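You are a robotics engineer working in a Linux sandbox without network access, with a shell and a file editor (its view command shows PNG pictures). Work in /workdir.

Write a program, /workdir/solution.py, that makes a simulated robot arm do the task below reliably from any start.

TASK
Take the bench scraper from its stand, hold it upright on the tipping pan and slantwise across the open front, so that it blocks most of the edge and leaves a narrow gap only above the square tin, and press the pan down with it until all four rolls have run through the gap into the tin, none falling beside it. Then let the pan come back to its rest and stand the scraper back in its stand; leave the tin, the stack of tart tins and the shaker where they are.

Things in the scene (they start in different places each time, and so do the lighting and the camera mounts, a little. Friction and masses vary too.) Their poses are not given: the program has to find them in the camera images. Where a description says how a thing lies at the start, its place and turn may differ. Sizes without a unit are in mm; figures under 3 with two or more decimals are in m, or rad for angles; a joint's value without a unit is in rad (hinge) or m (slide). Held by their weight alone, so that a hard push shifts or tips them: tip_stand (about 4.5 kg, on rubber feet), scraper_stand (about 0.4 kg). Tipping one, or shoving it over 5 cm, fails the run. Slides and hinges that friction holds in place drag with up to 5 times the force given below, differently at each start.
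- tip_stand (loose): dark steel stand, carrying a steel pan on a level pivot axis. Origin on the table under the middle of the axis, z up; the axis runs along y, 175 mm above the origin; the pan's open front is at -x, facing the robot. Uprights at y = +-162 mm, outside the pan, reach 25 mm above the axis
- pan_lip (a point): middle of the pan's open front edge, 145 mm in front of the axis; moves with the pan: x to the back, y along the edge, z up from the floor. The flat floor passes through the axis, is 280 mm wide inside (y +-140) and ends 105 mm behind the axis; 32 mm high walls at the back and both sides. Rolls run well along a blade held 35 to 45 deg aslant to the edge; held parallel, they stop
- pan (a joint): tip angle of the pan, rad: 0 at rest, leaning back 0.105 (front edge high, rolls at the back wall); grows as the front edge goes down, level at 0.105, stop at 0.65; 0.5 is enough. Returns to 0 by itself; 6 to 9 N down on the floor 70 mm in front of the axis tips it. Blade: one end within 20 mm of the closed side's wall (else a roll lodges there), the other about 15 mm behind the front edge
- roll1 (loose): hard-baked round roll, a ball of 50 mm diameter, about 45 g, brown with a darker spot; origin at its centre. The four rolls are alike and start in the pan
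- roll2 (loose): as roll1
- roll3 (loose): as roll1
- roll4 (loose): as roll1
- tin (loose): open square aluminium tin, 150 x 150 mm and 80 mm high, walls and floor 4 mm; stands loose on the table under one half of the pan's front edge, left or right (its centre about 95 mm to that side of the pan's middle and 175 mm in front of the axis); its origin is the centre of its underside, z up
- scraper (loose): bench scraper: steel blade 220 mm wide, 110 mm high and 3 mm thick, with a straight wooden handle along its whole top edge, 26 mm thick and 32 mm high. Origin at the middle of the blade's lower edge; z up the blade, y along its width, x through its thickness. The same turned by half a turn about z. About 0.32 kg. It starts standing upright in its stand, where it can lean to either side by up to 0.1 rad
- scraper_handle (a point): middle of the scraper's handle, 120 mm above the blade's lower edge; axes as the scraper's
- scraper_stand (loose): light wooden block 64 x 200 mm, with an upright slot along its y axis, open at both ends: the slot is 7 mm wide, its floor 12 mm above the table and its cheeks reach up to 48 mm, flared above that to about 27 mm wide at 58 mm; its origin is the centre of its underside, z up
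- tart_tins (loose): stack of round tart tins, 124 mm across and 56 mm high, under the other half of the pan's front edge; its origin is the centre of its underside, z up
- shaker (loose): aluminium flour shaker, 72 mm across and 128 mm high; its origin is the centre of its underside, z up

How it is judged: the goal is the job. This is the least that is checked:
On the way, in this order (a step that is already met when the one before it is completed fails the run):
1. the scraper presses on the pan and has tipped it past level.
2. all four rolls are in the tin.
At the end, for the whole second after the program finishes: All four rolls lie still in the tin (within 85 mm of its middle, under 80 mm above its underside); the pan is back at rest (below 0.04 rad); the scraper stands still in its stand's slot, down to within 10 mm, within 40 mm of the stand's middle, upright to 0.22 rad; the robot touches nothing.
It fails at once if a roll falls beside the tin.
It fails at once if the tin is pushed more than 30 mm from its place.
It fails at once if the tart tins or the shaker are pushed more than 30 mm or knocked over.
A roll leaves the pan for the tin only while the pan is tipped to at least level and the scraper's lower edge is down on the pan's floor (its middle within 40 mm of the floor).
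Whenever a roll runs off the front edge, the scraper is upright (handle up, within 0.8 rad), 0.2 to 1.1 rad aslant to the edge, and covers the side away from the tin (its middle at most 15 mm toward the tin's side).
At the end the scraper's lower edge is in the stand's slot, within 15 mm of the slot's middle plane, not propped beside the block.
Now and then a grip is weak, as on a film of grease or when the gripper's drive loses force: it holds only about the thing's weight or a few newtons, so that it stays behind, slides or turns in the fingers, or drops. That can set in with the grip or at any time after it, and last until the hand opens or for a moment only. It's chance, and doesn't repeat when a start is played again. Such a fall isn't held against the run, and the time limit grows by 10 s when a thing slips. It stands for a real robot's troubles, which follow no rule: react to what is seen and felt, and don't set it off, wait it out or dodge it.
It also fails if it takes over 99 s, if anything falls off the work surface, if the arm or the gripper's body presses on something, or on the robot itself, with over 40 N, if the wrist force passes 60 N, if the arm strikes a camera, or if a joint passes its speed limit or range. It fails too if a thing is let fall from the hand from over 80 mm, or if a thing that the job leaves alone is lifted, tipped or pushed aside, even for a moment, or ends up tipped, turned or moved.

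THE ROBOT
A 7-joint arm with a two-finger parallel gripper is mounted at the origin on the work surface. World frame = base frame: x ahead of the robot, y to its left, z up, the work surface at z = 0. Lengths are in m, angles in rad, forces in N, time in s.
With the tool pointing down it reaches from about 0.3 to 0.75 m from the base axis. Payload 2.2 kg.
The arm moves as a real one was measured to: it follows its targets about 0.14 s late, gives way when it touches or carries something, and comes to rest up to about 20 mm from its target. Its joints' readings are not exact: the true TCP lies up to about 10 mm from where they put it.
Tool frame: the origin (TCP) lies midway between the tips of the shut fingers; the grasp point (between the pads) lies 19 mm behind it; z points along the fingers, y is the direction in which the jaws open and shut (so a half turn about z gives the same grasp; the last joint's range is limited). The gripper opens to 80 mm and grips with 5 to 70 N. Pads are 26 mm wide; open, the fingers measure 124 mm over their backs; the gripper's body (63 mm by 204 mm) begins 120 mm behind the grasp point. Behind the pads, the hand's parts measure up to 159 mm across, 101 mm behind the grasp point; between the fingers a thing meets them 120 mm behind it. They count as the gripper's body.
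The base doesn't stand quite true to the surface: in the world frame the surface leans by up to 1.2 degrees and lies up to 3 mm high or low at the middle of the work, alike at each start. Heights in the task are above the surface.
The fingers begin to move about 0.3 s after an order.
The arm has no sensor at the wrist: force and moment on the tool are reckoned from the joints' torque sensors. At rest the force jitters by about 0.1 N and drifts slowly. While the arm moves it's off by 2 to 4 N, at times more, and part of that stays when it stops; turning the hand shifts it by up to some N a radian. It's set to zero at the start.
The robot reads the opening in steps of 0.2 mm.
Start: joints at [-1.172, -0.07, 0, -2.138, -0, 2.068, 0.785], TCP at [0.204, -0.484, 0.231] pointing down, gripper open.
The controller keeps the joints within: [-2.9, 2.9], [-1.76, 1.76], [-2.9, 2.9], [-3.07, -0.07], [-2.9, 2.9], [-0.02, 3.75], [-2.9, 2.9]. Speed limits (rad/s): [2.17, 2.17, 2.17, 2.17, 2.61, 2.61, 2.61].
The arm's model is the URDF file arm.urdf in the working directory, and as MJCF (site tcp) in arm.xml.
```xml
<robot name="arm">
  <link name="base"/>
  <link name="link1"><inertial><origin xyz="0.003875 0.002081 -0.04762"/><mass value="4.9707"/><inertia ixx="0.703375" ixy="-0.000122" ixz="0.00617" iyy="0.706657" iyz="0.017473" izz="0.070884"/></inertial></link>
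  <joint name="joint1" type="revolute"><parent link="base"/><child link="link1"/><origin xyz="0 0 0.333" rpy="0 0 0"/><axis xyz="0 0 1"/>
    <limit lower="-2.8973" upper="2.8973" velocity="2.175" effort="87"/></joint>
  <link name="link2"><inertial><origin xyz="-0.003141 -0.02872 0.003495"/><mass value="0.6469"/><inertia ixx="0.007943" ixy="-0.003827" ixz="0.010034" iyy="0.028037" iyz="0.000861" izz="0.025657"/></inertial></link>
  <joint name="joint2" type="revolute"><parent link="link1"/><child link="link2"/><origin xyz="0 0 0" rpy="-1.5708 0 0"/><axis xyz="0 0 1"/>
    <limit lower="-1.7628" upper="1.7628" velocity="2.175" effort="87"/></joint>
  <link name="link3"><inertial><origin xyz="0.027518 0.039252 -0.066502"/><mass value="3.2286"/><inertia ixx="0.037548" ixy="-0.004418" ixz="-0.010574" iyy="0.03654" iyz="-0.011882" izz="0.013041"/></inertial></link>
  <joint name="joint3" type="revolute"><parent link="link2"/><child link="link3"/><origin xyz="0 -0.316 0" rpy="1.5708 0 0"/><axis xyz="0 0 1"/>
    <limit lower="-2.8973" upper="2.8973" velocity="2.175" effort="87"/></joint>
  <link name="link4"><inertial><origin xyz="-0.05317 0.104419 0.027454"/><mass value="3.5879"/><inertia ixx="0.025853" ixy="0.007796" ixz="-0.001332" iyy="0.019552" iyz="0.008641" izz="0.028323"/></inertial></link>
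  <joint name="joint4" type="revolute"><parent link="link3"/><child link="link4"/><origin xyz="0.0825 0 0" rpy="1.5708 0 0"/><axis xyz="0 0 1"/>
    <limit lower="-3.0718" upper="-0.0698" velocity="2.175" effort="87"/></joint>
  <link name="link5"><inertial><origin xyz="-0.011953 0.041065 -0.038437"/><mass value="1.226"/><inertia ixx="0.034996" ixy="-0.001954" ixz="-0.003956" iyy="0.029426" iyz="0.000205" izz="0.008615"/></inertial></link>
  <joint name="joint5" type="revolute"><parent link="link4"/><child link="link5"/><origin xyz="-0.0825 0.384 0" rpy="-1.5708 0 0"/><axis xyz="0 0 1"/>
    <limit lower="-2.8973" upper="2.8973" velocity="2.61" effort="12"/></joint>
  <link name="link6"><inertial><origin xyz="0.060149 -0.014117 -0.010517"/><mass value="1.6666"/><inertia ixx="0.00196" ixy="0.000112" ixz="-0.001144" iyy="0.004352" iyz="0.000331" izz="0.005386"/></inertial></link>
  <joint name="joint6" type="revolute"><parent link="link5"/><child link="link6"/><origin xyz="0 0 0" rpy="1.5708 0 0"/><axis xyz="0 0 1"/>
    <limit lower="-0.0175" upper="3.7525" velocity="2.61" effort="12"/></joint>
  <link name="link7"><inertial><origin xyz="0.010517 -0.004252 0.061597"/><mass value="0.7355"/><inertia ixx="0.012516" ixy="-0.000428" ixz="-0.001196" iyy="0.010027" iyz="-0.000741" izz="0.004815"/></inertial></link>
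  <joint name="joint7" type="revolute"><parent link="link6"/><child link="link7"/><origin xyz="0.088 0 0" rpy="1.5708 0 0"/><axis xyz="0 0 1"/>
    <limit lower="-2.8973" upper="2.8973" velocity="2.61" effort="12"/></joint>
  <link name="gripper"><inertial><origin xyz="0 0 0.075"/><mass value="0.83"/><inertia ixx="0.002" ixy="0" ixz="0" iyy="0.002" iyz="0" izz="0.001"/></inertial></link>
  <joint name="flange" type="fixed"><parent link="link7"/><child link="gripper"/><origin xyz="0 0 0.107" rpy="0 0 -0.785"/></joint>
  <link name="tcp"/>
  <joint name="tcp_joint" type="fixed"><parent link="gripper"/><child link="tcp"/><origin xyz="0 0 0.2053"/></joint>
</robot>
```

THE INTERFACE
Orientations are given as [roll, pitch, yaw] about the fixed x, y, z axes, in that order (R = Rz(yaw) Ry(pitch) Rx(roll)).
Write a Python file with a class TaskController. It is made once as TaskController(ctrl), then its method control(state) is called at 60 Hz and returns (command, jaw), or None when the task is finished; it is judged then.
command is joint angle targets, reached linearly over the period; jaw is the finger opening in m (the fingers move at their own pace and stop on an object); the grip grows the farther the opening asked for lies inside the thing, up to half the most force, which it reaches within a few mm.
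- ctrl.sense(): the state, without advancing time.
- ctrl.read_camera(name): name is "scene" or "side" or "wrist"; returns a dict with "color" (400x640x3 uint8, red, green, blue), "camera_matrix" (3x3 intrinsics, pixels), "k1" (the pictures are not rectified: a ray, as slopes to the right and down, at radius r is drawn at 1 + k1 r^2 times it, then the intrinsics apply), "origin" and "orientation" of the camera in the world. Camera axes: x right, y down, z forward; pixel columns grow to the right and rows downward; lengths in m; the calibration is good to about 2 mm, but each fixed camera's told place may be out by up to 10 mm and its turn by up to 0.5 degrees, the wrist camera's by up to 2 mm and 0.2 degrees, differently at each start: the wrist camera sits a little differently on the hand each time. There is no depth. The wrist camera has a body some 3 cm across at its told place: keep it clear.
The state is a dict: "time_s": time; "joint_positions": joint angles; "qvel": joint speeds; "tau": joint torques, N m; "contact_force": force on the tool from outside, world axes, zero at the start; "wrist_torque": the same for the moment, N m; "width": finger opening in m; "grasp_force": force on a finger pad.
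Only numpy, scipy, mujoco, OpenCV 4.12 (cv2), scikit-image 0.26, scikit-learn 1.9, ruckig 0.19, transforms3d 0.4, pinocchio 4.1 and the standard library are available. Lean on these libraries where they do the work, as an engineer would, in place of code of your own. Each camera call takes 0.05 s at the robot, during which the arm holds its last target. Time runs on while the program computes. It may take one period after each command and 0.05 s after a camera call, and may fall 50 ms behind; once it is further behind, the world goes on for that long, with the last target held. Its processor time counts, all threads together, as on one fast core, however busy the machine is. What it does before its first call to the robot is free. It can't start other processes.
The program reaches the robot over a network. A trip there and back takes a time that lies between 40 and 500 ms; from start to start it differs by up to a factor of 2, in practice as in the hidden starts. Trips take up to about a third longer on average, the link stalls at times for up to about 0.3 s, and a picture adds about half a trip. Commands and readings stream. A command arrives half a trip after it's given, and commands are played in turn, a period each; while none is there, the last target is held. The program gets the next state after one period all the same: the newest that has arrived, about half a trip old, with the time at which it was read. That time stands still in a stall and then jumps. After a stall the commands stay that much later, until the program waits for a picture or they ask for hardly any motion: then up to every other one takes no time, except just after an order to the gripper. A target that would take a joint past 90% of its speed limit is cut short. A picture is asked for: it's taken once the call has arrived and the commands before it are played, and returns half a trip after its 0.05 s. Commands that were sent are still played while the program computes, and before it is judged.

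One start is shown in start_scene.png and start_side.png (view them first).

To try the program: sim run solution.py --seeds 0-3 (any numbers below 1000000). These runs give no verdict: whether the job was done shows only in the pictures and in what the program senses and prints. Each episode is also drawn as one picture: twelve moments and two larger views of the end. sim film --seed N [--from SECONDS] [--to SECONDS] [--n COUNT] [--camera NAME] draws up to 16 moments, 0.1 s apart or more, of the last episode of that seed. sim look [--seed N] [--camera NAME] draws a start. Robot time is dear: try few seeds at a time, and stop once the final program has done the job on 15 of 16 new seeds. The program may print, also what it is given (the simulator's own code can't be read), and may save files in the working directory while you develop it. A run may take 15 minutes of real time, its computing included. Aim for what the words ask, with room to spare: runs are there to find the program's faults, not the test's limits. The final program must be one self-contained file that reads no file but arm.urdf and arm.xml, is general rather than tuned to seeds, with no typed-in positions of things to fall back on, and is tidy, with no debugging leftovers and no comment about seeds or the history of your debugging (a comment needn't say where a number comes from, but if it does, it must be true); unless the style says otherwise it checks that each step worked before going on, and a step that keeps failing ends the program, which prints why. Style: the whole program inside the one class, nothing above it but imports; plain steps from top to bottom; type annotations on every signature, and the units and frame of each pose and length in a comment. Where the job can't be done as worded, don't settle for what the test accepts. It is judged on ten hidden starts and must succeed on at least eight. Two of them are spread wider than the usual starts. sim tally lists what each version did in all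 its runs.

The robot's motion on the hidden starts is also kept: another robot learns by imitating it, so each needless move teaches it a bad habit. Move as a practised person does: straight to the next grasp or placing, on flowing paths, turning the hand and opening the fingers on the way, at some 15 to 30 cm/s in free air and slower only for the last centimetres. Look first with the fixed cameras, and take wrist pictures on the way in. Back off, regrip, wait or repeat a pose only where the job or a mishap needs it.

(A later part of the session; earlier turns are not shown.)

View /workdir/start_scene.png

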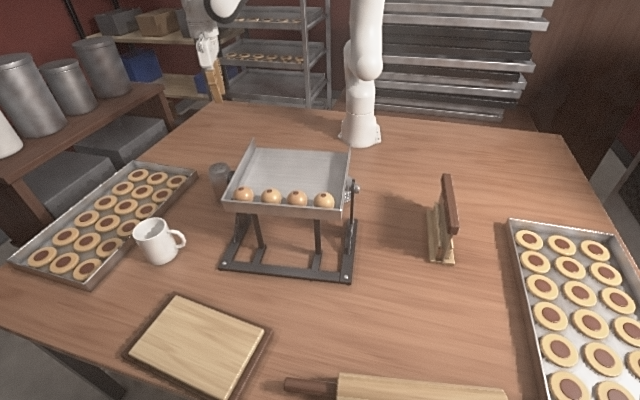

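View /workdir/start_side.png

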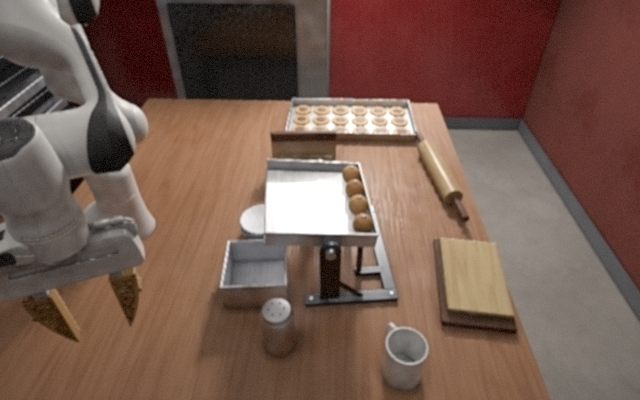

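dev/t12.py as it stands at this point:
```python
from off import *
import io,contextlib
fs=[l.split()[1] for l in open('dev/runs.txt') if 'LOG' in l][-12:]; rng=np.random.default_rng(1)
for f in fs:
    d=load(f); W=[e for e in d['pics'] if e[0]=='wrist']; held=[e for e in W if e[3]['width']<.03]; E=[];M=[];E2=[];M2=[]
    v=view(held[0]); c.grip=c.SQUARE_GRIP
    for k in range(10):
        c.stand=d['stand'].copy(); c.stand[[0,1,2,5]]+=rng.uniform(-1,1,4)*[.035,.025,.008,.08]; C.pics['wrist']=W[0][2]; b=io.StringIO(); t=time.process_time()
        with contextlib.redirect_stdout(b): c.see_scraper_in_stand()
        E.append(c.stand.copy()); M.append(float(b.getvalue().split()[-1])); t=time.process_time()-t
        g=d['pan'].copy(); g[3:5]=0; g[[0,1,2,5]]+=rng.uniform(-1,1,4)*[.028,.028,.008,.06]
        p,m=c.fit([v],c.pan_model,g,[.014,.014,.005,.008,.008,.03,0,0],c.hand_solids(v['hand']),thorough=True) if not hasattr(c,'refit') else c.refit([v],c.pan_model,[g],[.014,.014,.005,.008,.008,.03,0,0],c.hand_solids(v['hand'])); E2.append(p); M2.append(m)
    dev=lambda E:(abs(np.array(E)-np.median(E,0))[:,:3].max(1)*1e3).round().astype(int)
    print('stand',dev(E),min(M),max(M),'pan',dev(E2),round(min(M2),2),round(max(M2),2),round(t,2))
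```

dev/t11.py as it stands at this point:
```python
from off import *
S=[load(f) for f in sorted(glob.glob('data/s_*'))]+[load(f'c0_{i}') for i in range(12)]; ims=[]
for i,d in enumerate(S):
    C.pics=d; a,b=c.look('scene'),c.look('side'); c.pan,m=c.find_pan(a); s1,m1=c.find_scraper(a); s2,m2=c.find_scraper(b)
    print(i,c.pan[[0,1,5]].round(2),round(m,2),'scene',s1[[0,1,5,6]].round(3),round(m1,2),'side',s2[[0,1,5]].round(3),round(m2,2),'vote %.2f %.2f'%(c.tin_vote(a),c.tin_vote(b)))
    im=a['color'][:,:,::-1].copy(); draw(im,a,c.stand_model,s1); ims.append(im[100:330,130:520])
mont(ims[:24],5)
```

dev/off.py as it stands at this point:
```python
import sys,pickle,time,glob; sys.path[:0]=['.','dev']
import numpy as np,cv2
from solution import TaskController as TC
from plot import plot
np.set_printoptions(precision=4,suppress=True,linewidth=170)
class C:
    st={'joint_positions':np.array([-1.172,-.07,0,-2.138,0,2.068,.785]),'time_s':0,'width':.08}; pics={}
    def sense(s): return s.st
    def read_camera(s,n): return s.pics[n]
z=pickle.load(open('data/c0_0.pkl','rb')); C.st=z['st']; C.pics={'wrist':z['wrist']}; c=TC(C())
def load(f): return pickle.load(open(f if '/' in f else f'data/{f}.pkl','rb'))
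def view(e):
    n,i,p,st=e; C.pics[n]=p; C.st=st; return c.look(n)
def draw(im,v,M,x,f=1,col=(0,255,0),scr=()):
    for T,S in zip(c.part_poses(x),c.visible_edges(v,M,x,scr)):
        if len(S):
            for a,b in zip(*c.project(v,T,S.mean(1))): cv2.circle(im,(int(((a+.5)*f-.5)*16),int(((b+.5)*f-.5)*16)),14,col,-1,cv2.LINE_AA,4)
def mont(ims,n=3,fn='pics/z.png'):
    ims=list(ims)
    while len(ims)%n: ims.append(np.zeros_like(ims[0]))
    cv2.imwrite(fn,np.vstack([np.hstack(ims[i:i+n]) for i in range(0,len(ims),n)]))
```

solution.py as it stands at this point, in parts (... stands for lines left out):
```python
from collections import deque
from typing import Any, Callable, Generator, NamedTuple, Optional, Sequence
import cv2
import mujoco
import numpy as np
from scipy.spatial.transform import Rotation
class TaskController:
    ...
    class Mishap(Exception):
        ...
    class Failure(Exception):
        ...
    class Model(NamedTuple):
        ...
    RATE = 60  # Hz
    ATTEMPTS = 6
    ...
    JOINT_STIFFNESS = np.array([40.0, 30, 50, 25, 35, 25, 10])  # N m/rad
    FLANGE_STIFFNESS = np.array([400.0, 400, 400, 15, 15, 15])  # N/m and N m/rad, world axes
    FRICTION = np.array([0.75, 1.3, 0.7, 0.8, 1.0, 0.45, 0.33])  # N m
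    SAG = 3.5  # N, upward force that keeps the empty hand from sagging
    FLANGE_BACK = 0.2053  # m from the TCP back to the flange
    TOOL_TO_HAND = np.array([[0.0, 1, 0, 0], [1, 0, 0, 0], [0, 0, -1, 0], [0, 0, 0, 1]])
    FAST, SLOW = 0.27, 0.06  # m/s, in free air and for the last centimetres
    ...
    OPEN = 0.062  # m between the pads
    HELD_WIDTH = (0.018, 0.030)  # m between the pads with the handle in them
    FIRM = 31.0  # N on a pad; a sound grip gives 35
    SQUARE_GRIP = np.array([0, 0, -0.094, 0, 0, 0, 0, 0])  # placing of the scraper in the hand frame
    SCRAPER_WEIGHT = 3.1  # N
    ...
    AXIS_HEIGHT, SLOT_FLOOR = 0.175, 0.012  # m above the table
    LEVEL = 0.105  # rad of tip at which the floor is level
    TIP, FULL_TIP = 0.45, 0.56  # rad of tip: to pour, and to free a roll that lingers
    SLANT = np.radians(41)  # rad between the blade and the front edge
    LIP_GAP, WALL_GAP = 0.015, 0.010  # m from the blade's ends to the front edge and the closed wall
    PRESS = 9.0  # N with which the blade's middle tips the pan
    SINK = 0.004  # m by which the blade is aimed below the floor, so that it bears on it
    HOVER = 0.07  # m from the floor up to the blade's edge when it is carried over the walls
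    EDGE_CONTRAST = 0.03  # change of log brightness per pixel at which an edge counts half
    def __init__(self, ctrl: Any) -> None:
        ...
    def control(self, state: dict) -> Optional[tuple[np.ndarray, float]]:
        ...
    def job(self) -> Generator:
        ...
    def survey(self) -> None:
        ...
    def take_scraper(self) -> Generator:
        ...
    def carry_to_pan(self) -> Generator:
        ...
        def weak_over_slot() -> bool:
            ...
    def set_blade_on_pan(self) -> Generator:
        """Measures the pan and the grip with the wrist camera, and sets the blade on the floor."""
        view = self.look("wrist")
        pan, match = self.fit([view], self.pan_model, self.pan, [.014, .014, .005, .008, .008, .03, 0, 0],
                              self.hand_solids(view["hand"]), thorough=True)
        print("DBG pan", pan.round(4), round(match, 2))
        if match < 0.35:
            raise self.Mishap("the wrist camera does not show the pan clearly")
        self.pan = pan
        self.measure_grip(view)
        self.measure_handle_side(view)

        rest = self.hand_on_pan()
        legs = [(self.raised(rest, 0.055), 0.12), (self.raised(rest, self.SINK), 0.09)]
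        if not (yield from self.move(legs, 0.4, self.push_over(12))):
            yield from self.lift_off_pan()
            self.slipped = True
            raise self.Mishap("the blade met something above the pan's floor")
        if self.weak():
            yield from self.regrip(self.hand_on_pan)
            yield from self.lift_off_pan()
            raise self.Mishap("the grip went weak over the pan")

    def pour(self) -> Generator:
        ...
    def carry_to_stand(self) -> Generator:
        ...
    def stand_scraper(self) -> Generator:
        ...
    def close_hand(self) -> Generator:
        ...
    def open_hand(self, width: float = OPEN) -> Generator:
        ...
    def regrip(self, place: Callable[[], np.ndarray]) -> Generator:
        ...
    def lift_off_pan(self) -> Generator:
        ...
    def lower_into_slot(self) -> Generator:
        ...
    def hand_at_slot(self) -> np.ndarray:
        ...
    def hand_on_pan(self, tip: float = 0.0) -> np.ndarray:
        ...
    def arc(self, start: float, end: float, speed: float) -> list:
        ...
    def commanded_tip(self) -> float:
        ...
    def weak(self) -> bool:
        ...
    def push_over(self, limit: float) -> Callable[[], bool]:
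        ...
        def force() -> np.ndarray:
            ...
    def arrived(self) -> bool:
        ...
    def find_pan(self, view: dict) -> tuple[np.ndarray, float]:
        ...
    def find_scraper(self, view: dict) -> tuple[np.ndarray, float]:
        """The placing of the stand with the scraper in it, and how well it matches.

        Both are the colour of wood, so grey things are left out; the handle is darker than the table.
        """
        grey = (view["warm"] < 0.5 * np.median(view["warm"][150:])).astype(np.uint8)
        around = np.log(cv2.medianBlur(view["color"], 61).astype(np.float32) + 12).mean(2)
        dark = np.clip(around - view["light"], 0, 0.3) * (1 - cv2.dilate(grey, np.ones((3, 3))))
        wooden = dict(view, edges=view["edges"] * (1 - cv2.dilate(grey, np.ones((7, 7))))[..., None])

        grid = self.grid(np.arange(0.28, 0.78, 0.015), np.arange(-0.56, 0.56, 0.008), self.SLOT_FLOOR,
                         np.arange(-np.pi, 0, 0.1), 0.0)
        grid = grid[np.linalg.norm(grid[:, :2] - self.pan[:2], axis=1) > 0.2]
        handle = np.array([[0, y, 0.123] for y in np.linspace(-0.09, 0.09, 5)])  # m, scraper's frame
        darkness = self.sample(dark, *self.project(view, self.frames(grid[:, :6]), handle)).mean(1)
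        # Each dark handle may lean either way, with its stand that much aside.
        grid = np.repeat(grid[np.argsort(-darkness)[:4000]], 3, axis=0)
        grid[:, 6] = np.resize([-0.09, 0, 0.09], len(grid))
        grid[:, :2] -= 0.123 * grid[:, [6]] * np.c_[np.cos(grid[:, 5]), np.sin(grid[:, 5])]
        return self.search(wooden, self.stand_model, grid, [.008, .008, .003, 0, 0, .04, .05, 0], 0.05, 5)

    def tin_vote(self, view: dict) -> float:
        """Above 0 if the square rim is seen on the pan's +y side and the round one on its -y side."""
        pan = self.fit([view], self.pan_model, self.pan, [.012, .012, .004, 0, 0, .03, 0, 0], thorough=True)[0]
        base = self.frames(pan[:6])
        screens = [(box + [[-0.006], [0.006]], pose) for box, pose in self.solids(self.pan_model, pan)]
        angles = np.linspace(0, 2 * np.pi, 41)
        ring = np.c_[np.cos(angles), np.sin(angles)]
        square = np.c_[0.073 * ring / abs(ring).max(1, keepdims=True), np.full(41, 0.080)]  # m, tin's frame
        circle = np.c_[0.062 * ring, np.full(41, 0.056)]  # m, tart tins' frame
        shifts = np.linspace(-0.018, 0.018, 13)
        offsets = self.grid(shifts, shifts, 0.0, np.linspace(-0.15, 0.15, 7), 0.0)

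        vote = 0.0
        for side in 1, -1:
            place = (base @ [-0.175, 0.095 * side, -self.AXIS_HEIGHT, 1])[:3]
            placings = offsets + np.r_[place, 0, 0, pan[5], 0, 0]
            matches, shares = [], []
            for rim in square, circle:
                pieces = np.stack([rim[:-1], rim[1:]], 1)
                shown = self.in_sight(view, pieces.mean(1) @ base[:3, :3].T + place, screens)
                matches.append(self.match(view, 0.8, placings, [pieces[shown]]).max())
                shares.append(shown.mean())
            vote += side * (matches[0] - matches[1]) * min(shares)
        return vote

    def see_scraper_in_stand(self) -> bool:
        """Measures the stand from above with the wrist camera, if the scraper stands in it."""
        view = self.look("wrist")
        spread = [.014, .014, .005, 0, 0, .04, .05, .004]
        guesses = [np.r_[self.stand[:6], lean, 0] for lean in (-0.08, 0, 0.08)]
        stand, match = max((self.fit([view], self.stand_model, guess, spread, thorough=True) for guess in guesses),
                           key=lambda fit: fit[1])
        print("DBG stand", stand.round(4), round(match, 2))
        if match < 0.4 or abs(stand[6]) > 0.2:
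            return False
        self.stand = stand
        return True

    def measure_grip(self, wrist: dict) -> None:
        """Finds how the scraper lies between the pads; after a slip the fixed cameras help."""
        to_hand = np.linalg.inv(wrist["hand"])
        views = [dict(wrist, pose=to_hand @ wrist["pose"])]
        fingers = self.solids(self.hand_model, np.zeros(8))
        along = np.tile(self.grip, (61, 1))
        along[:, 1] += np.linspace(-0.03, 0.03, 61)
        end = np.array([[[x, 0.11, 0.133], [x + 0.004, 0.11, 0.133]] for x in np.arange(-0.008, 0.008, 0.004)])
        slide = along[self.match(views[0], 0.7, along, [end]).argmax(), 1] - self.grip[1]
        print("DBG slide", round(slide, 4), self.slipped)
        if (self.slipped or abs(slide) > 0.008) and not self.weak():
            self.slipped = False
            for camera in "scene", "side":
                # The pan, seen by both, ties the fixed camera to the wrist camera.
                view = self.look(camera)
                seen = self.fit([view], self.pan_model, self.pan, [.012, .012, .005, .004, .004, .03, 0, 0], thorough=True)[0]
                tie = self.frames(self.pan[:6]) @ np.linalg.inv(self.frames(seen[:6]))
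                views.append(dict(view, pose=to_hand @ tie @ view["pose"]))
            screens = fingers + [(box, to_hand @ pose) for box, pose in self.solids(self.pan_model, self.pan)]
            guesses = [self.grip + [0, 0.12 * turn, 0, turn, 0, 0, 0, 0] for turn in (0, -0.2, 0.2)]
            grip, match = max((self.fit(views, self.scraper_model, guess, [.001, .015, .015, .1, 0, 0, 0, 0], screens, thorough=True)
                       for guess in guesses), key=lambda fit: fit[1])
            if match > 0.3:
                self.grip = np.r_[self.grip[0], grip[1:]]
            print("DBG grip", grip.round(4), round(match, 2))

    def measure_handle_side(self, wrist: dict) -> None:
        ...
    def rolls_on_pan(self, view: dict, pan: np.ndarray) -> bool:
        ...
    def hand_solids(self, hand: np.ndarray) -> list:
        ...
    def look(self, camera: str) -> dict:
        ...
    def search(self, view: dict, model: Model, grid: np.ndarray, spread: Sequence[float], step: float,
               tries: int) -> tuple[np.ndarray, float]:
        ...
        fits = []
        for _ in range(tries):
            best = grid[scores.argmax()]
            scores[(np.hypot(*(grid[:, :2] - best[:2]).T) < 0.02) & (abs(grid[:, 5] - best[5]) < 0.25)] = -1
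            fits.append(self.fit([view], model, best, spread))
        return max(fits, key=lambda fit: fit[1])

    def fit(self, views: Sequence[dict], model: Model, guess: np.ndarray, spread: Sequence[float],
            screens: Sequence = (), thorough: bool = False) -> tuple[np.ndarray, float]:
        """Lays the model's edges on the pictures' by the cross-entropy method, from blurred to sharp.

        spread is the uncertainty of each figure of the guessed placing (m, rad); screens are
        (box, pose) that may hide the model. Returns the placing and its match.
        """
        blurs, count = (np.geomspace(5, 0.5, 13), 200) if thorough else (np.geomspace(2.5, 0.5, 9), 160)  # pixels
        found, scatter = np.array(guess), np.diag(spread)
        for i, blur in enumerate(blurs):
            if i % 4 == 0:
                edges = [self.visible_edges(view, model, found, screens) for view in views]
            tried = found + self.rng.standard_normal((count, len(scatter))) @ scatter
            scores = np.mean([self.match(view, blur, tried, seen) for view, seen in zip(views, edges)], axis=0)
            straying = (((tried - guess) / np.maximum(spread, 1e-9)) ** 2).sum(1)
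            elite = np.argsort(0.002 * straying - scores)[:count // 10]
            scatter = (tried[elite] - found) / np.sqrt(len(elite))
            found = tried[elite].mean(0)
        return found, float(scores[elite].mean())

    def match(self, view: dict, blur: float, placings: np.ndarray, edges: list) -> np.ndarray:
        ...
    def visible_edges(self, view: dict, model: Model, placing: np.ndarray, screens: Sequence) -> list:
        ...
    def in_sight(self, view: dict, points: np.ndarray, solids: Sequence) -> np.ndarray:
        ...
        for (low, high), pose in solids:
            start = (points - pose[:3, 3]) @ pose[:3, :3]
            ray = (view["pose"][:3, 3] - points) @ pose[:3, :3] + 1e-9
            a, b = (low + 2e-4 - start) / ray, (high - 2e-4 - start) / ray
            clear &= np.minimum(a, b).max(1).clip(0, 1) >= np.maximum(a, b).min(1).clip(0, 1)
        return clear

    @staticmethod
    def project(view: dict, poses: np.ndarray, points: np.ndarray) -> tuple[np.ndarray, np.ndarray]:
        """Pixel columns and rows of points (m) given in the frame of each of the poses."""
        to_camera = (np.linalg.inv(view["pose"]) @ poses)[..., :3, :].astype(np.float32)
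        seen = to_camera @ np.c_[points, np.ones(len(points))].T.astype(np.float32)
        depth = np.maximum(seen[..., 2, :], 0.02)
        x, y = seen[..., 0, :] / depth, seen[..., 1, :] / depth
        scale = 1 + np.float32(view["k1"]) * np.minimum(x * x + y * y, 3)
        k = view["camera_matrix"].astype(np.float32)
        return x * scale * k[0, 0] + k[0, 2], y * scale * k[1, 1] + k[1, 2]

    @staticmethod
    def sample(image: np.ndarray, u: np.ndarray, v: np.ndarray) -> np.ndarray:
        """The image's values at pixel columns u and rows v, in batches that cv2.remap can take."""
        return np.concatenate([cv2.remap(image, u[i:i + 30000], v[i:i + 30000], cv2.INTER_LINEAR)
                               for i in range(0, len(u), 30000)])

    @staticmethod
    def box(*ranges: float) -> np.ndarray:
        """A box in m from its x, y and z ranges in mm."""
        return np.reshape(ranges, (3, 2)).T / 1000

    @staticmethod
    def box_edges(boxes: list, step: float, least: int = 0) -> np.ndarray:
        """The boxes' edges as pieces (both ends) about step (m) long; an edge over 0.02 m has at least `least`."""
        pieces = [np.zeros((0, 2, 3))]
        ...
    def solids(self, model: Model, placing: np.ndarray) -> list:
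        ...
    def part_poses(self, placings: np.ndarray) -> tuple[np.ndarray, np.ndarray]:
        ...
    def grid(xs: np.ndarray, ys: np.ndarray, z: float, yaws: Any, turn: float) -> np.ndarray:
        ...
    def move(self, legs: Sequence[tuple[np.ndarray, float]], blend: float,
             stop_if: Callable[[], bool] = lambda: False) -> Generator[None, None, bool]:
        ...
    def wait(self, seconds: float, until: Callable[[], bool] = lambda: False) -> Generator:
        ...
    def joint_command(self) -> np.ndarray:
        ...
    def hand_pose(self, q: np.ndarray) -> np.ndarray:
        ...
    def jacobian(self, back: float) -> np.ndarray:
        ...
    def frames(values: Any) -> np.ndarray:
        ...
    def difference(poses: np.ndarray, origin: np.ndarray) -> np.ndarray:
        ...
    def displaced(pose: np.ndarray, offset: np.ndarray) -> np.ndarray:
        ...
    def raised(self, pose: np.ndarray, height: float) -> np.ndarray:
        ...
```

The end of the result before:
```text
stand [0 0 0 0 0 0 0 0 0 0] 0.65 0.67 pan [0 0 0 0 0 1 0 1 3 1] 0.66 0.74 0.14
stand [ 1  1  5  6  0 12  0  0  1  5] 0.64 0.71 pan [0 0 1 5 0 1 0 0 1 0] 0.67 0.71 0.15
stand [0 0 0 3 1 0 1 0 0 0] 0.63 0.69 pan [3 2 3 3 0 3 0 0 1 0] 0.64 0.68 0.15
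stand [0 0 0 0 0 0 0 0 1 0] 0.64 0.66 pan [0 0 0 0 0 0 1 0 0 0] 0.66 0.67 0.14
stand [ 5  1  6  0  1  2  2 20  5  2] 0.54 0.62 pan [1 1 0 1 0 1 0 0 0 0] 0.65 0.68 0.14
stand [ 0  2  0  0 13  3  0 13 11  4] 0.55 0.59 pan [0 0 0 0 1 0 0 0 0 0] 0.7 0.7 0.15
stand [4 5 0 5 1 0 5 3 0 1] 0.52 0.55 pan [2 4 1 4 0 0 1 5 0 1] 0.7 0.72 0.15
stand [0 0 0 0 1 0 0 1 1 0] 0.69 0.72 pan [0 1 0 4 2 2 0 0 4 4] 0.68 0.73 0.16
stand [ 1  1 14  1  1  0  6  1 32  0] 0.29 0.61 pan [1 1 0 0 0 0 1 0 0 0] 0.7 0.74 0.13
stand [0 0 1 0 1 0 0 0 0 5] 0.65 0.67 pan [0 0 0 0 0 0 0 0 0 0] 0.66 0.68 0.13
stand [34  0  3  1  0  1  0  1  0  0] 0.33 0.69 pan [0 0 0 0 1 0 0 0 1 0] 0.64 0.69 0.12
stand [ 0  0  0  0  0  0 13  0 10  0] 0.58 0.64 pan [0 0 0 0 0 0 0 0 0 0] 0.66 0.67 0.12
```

```bash
cd /workdir; python - <<'E'
s=open('solution.py').read()
def R(a,b):
    global s
    assert s.count(a)==1,(s.count(a),a)
    s=s.replace(a,b)
def B(a,b,new):
    global s
    i=s.index(a); j=s.index(b,i); s=s[:i]+new+s[j:]
B("        spread = [.014, .014, .005, 0, 0, .04, .05, .004]",'        print("DBG stand"','''        guesses = [np.r_[self.stand[:6], lean, 0] for lean in (-0.08, 0, 0.08)]
        stand, _ = self.refit([view], self.stand_model, guesses, [.016, .016, .004, 0, 0, .04, .05, 0], again=0)
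        # Only the short ends tell the place along the slot and the height, so those are scanned.
        along, rise, slide = (axis.reshape(-1, 1) for axis in np.meshgrid(
            np.arange(-0.036, 0.037, 0.002), np.arange(-0.012, 0.013, 0.002), np.arange(-0.006, 0.007, 0.003)))
        scan = stand + along * np.r_[self.frames(stand[:6])[:3, 1], np.zeros(5)] + rise * np.eye(8)[2] + slide * np.eye(8)[7]
        scores = self.match(view, 1.0, scan, self.visible_edges(view, self.stand_model, stand, []))
        stand, match = self.fit([view], self.stand_model, scan[scores.argmax()], [.002, .002, .002, 0, 0, .005, .01, .002])
''')
R("""        pan, match = self.fit([view], self.pan_model, self.pan, [.014, .014, .005, .008, .008, .03, 0, 0],
                              self.hand_solids(view["hand"]), thorough=True)""","""        pan, match = self.refit([view], self.pan_model, [self.pan], [.014, .014, .005, .008, .008, .03, 0, 0],
                                self.hand_solids(view["hand"]))""")
B("            grip, match = max((self.fit(views","            if match > 0.3","""            grip, match = self.refit(views, self.scraper_model, guesses, [.001, .015, .015, .1, 0, 0, 0, 0], screens, 1)
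""")
R("    def fit(self, views",'''    def refit(self, views: Sequence[dict], model: Model, guesses: Sequence[np.ndarray], spread: Sequence[float],
              screens: Sequence = (), again: int = 2) -> tuple[np.ndarray, float]:
        """The best of a fit from each guess and of `again` more, narrower ones from the best so far."""
        fits = [self.fit(views, model, guess, spread, screens, thorough=True) for guess in guesses]
        for _ in range(again):
            best = max(fits, key=lambda fit: fit[1])[0]
            fits.append(self.fit(views, model, best, 0.4 * np.array(spread), screens))
        return max(fits, key=lambda fit: fit[1])

    def fit(self, views''')
open('solution.py','w').write(s)
E
python dev/t12.py
```

```text
stand [1 0 0 0 1 0 0 0 0 0] 0.64 0.67 pan [1 0 0 2 0 1 0 0 0 3] 0.68 0.75 0.18
stand [1 0 0 0 0 0 0 0 1 0] 0.69 0.7 pan [0 0 0 0 0 0 0 0 0 0] 0.7 0.72 0.18
stand [ 0  0  0 14  0  0  0  0 12  0] 0.52 0.69 pan [0 0 1 0 0 0 0 0 0 0] 0.68 0.68 0.16
stand [0 0 0 0 0 0 1 0 0 0] 0.65 0.67 pan [0 0 0 0 0 0 0 1 0 0] 0.66 0.68 0.17
stand [ 0  6  0  0  0  0  0 14  5  5] 0.52 0.59 pan [0 0 0 0 0 0 0 1 0 0] 0.67 0.68 0.18
stand [ 0  1  0  0  0 13  0  0  0  0] 0.55 0.59 pan [0 2 0 0 3 0 0 0 0 0] 0.69 0.7 0.18
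stand [0 0 0 1 0 1 4 0 0 0] 0.51 0.55 pan [2 2 2 2 3 2 3 4 3 2] 0.69 0.72 0.18
stand [0 0 0 0 0 0 0 0 0 0] 0.71 0.72 pan [1 1 1 2 1 1 1 1 2 2] 0.7 0.74 0.19
stand [ 1  1  0  0  1  0 12  0  2  0] 0.55 0.61 pan [0 1 0 1 0 0 1 0 1 1] 0.74 0.74 0.18
stand [ 0  0  0  0  0  0  0  0 14  0] 0.61 0.68 pan [0 0 0 0 0 0 0 0 0 0] 0.67 0.7 0.19
stand [0 0 1 0 0 1 0 0 1 0] 0.69 0.69 pan [0 0 0 1 0 0 0 0 0 0] 0.67 0.69 0.17
stand [ 0 12 12  0 12  0 14  0  0  0] 0.58 0.63 pan [0 0 1 0 0 0 0 0 0 0] 0.64 0.67 0.18
```

```bash
cd /workdir; python - <<'E'
s=open('solution.py').read()
def R(a,b):
    global s
    assert s.count(a)==1,(s.count(a),a)
    s=s.replace(a,b)
def B(a,b,new):
    global s
    i=s.index(a); j=s.index(b,i); s=s[:i]+new+s[j:]
B("        guesses = [np.r_[self.stand[:6], lean, 0]","        # Only the short ends","""        stand = self.refit([view], self.stand_model, [self.stand] * 2, [.016, .016, .004, 0, 0, .04, .03, 0], again=0)[0]
        stand = max((self.fit([view], self.stand_model, guess, [.003, .003, .003, 0, 0, .01, .02, 0])
                     for guess in self.leaning(stand[None])), key=lambda fit: fit[1])[0]
""")
B("        # Each dark handle may lean","        return self.search(wooden","""        grid = self.leaning(grid[np.argsort(-darkness)[:4000]])
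""")
R("    def tin_vote(",'''    @staticmethod
    def leaning(stands: np.ndarray) -> np.ndarray:
        """For each placing of the stand, three with the handle where it is: upright and leaning either way."""
        result = np.repeat(stands, 3, axis=0)
        leans = np.resize([-0.1, 0, 0.1], len(result))  # rad
        result[:, :2] += 0.125 * (result[:, 6] - leans)[:, None] * np.c_[np.cos(result[:, 5]), np.sin(result[:, 5])]
        result[:, 6] = leans
        return result

    def tin_vote(''')
open('solution.py','w').write(s)
E
python dev/t12.py; python dev/t11.py | awk '{print}' | cut -c1-110 | sed -n '2,3p;19p;23p;28p'
```

```text
stand [ 0 20 15  0  0  0  0  0 27 15] 0.43 0.65 pan [0 0 3 0 0 2 0 0 2 1] 0.68 0.75 0.22
stand [0 0 6 0 0 0 1 0 0 0] 0.64 0.7 pan [0 0 1 0 0 0 0 0 1 0] 0.7 0.72 0.22
stand [ 0  0  1  5  0  0  0  0 25  0] 0.29 0.66 pan [0 0 0 0 0 0 0 0 0 0] 0.68 0.7 0.21
stand [12  1 10  0  0 15  1  1 14  0] 0.48 0.66 pan [0 0 1 1 0 0 0 1 0 0] 0.67 0.68 0.22
stand [20  1  0  0  0  0  0 17  4  1] 0.42 0.59 pan [0 0 0 0 0 0 0 1 0 0] 0.68 0.68 0.21
stand [1 0 0 0 0 3 1 0 1 0] 0.54 0.59 pan [0 0 0 1 1 0 0 1 0 0] 0.7 0.71 0.2
stand [ 0  0  5  0  1  0  0 13  0  3] 0.49 0.55 pan [3 0 0 1 4 1 4 5 1 1] 0.7 0.72 0.2
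stand [1 1 0 1 1 1 0 0 0 3] 0.68 0.71 pan [2 1 1 2 0 0 3 3 0 0] 0.7 0.74 0.22
stand [ 0  0  0  1  0  0  0  0 40  0] 0.47 0.62 pan [0 0 1 0 1 1 0 1 0 1] 0.73 0.74 0.2
stand [14  0  0  0  0  0  0  0  0  0] 0.59 0.68 pan [0 0 0 0 0 1 0 0 0 0] 0.65 0.68 0.21
stand [0 0 0 0 0 0 0 0 0 0] 0.69 0.69 pan [2 1 0 0 0 0 0 0 0 0] 0.64 0.69 0.22
stand [ 1  1  1  1  0 25  1 24  1  0] 0.57 0.6 pan [0 0 0 0 0 0 0 0 0 0] 0.65 0.67 0.22
1 [ 0.64 -0.01  0.05] 0.55 scene [ 0.454 -0.335 -1.331 -0.006] 0.36 side [ 0.453 -0.343 -1.346] 0.56 vote 0.06
2 [0.62 0.06 0.18] 0.6 scene [ 0.433 -0.245 -1.668  0.02 ] 0.36 side [ 0.419 -0.237 -1.705] 0.5 vote 0.00 -0.5
18 [ 0.64  0.05 -0.2 ] 0.53 scene [ 0.504 -0.255 -1.591 -0.058] 0.34 side [ 0.516 -0.244 -1.638] 0.5 vote 0.11
22 [ 0.64 -0.09 -0.11] 0.52 scene [ 0.648 -0.561 -1.747 -0.037] 0.19 side [ 0.605 -0.373 -1.478] 0.46 vote -0.
27 [ 0.61  0.01 -0.03] 0.53 scene [ 0.509 -0.291 -1.466 -0.041] 0.35 side [ 0.505 -0.294 -1.504] 0.52 vote -0.
```

```bash
cd /workdir; python - <<'E'
s=open('solution.py').read()
def R(a,b):
    global s
    assert s.count(a)==1,(s.count(a),a)
    s=s.replace(a,b)
def B(a,b,new):
    global s
    i=s.index(a); j=s.index(b,i); s=s[:i]+new+s[j:]
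B("        stand = self.refit([view], self.stand_model",'        print("DBG stand"','''        fits = []
        for lean in -0.1, 0.0, 0.1:
            # The long edges tell the place across the slot and the yaw, the ends the rest.
            stand = np.r_[self.stand[:6], lean, 0]
            stand = self.scan(view, stand, {0: np.arange(-0.045, 0.046, 0.0015), 5: np.arange(-0.12, 0.121, 0.012)})
            stand = self.scan(view, stand, {1: np.arange(-0.044, 0.045, 0.002), 2: np.arange(-0.012, 0.013, 0.002),
                                            7: np.arange(-0.004, 0.005, 0.004)})
            fits.append(self.fit([view], self.stand_model, stand, [.002, .002, .002, 0, 0, .008, .025, .003]))
        stand, match = max(fits, key=lambda fit: fit[1])
''')
B("    @staticmethod\n    def leaning","    def tin_vote(","")
R("""        grid = self.leaning(grid[np.argsort(-darkness)[:4000]])
""","""        # Each dark handle may lean either way, with its stand that much aside.
        grid = np.repeat(grid[np.argsort(-darkness)[:4000]], 3, axis=0)
        grid[:, 6] = np.resize([-0.09, 0, 0.09], len(grid))
        grid[:, :2] -= 0.123 * grid[:, [6]] * np.c_[np.cos(grid[:, 5]), np.sin(grid[:, 5])]
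""")
R("    def refit(self",'''    def scan(self, view: dict, stand: np.ndarray, steps: dict[int, np.ndarray]) -> np.ndarray:
        """The best placing of the stand among all steps (m, rad; in its own frame) of the figures named."""
        offsets = np.zeros((np.prod([len(values) for values in steps.values()]), 8))
        offsets[:, list(steps)] = np.stack(np.meshgrid(*steps.values()), -1).reshape(len(offsets), -1)
        offsets[:, :3] = offsets[:, :3] @ self.frames(stand[:6])[:3, :3].T
        scores = self.match(view, 1.2, stand + offsets, self.visible_edges(view, self.stand_model, stand, []))
        return stand + offsets[scores.argmax()]

    def refit(self''')
open('solution.py','w').write(s)
E
python dev/t12.py
```

```text
stand [1 0 0 1 0 1 0 0 3 0] 0.61 0.66 pan [0 0 2 0 0 1 0 0 0 1] 0.67 0.75 0.17
stand [ 5  4  5  4  5  4 13  0  0  5] 0.59 0.7 pan [0 0 0 0 0 0 0 9 0 0] 0.71 0.72 0.19
stand [0 0 1 1 0 0 0 0 0 0] 0.66 0.66 pan [0 0 0 3 0 0 0 0 0 0] 0.64 0.69 0.18
stand [0 0 0 0 0 0 0 0 0 0] 0.65 0.67 pan [0 0 0 0 0 0 1 1 0 0] 0.66 0.68 0.16
stand [0 0 2 0 4 0 0 1 6 0] 0.56 0.6 pan [0 0 0 0 0 0 1 0 0 0] 0.68 0.68 0.17
stand [ 0  0  0  1  0  0  1  0 13  1] 0.55 0.57 pan [0 0 1 0 0 0 0 0 0 0] 0.7 0.71 0.16
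stand [ 1  1  0 13  0  7  0  4  7  0] 0.53 0.55 pan [0 0 0 0 0 0 0 5 1 0] 0.7 0.72 0.17
stand [1 1 1 0 0 0 0 0 0 0] 0.69 0.71 pan [3 0 1 0 1 3 0 1 2 0] 0.71 0.74 0.16
stand [ 2  1  7  0  5  0  1 10  7  1] 0.55 0.61 pan [0 0 1 0 0 0 0 1 1 1] 0.71 0.74 0.17
stand [ 0  0  0 24  0  0  0  0  0  0] 0.29 0.67 pan [0 0 0 0 0 0 0 0 0 0] 0.67 0.69 0.17
stand [ 1  0 15  0  0  0  0  0  0  0] 0.41 0.69 pan [0 0 0 1 0 0 0 0 0 0] 0.67 0.69 0.18
stand [ 1  0  0  0 13  0  1  0 17  0] 0.6 0.66 pan [0 0 0 0 0 0 0 0 0 0] 0.66 0.67 0.16
```

```bash
cd /workdir; cat > dev/t13.py <<'E'
from off import *
import io,contextlib
fs=[l.split()[1] for l in open('dev/runs.txt') if 'LOG' in l][-12:]; rng=np.random.default_rng(1); ims=[]
for i in [1,5,6,8,11]:
    d=load(fs[i]); W=[e for e in d['pics'] if e[0]=='wrist']; R=[]; v=view(W[0])
    for k in range(14):
        c.stand=d['stand'].copy(); c.stand[[0,1,2,5]]+=rng.uniform(-1,1,4)*[.035,.025,.008,.08]; b=io.StringIO()
        with contextlib.redirect_stdout(b): c.see_scraper_in_stand()
        R.append((float(b.getvalue().split()[-1]),c.stand.copy()))
    R.sort(key=lambda r:-r[0]); last=None
    for m,x in R:
        if last is None or abs(x-last)[:3].max()>.003: print(i,m,x); last=x
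    im=cv2.resize(v['color'][:,:,::-1],None,fx=4,fy=4,interpolation=cv2.INTER_CUBIC); draw(im,v,c.stand_model,R[0][1],4); ims.append(im[160:1400,1090:1490])
mont(ims,5)
E
python dev/t13.py
```

View /workdir/pics/z.png

```text
1 0.7 [ 0.5192 -0.446   0.0027  0.      0.     -1.5941  0.0168  0.002 ]
1 0.68 [ 0.5148 -0.4456  0.002   0.      0.     -1.5929  0.0185  0.0062]
1 0.68 [ 0.526  -0.4463  0.0033  0.      0.     -1.5906  0.0159 -0.0044]
1 0.67 [ 0.5137 -0.4457 -0.0013  0.      0.     -1.5925  0.0167  0.0044]
1 0.64 [ 0.5198 -0.4464 -0.0011  0.      0.     -1.5966  0.0097 -0.0017]
5 0.58 [ 0.5824 -0.3136  0.0035  0.      0.     -1.5985  0.014   0.0025]
5 0.56 [ 0.5824 -0.3277  0.0023  0.      0.     -1.5992 -0.0932  0.0013]
5 0.4 [ 0.5637 -0.3373  0.004   0.      0.     -1.5638  0.0032  0.0014]
6 0.55 [ 0.5931 -0.2903  0.0021  0.      0.     -1.4053  0.0683 -0.0023]
6 0.54 [ 0.5895 -0.2974  0.0032  0.      0.     -1.4055  0.019   0.0036]
6 0.54 [ 0.5964 -0.3099  0.0023  0.      0.     -1.3982 -0.0915 -0.0023]
6 0.53 [ 0.5893 -0.2971  0.0031  0.      0.     -1.4061  0.021   0.0036]
6 0.48 [ 0.5922 -0.2842  0.0029  0.      0.     -1.4067  0.1159 -0.002 ]
8 0.62 [ 0.594   0.369   0.0093  0.      0.     -1.4585  0.0105  0.0076]
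8 0.56 [ 0.5987  0.3694  0.0065  0.      0.     -1.4573  0.0113  0.0008]
8 0.56 [ 0.6019  0.3837  0.0065  0.      0.     -1.4533  0.1164 -0.0042]
8 0.56 [ 0.5985  0.3696  0.0067  0.      0.     -1.4588  0.01    0.0011]
8 0.55 [ 0.5994  0.3699  0.0022  0.      0.     -1.4432  0.0084 -0.0039]
8 0.55 [ 0.6012  0.3837  0.0064  0.      0.     -1.4531  0.1184 -0.0035]
8 0.55 [ 0.5997  0.3702  0.0022  0.      0.     -1.4405  0.0086 -0.0043]
8 0.54 [ 0.5969  0.3824  0.0077  0.      0.     -1.4565  0.1116  0.001 ]
11 0.64 [ 0.5335  0.2776  0.008   0.      0.     -1.8073  0.0047  0.0085]
11 0.59 [ 0.5465  0.2749  0.008   0.      0.     -1.8052  0.008  -0.0046]
```

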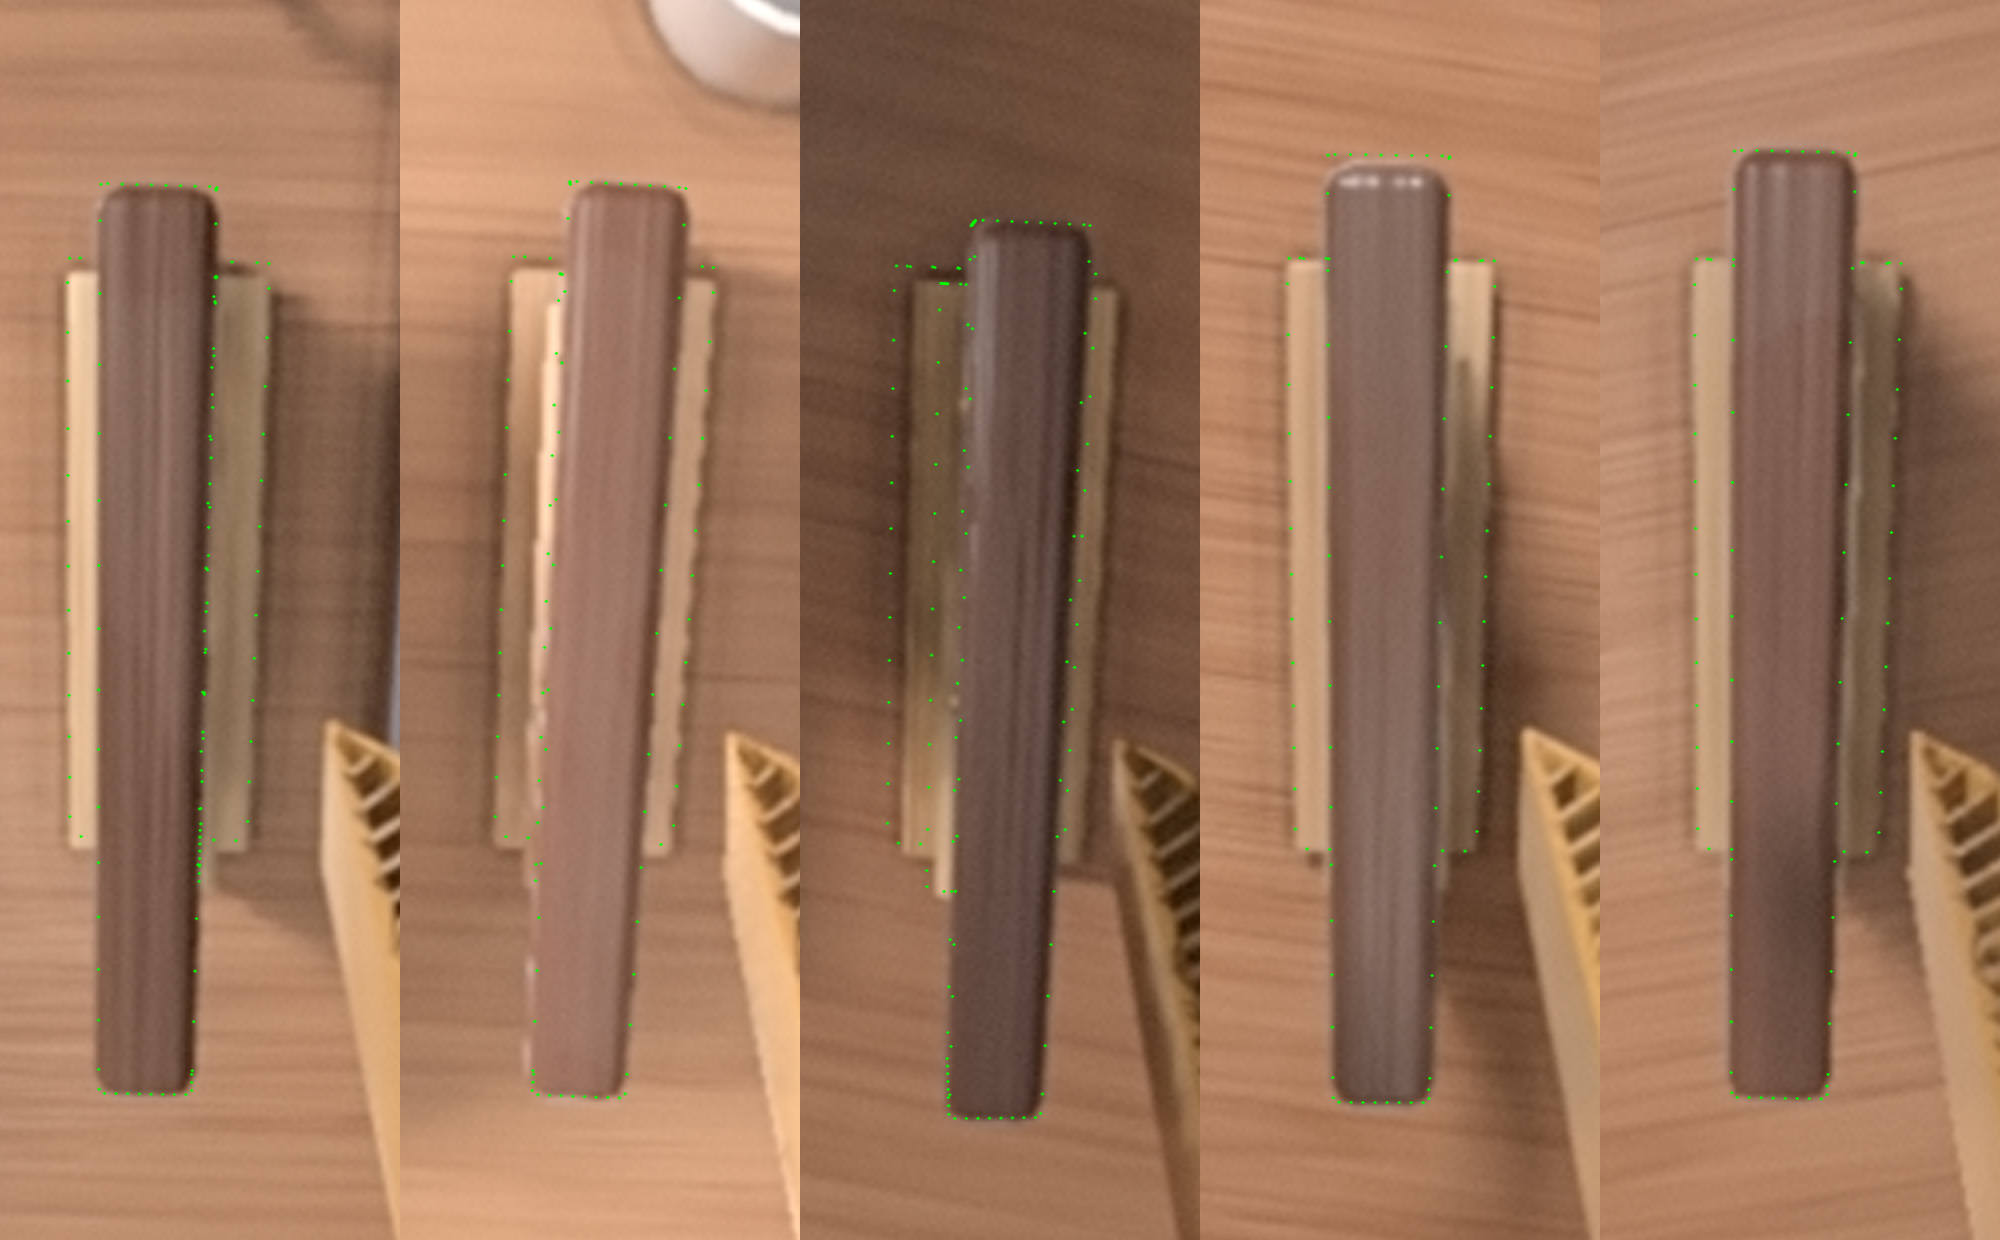

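```bash
cd /workdir; cat > dev/t14.py <<'E'
from off import *
fs=[l.split()[1] for l in open('dev/runs.txt') if 'LOG' in l][-16:]; A=[];B=[]
for f in fs:
    d=load(f); v=view([e for e in d['pics'] if e[0]=='wrist' and e[1]>0][0]); r,g,b=cv2.split(np.log(cv2.GaussianBlur(v['color'].astype(np.float32),(0,0),1)+12))
    s=(slice(40,340),slice(260,380)); y=(2*g-r-b)[s]; w=(r-b)[s]; l=(r+g+b)[s]/3
    A.append(np.vstack([128+(y-np.median(y))*700,128+(w-np.median(w))*500,128+(l-np.median(l))*150,128+((g-b)[s]-np.median((g-b)[s]))*700]))
cv2.imwrite('pics/z.png',np.clip(np.hstack(A),0,255).astype(np.uint8))
E
python dev/t14.py
```

View /workdir/pics/z.png

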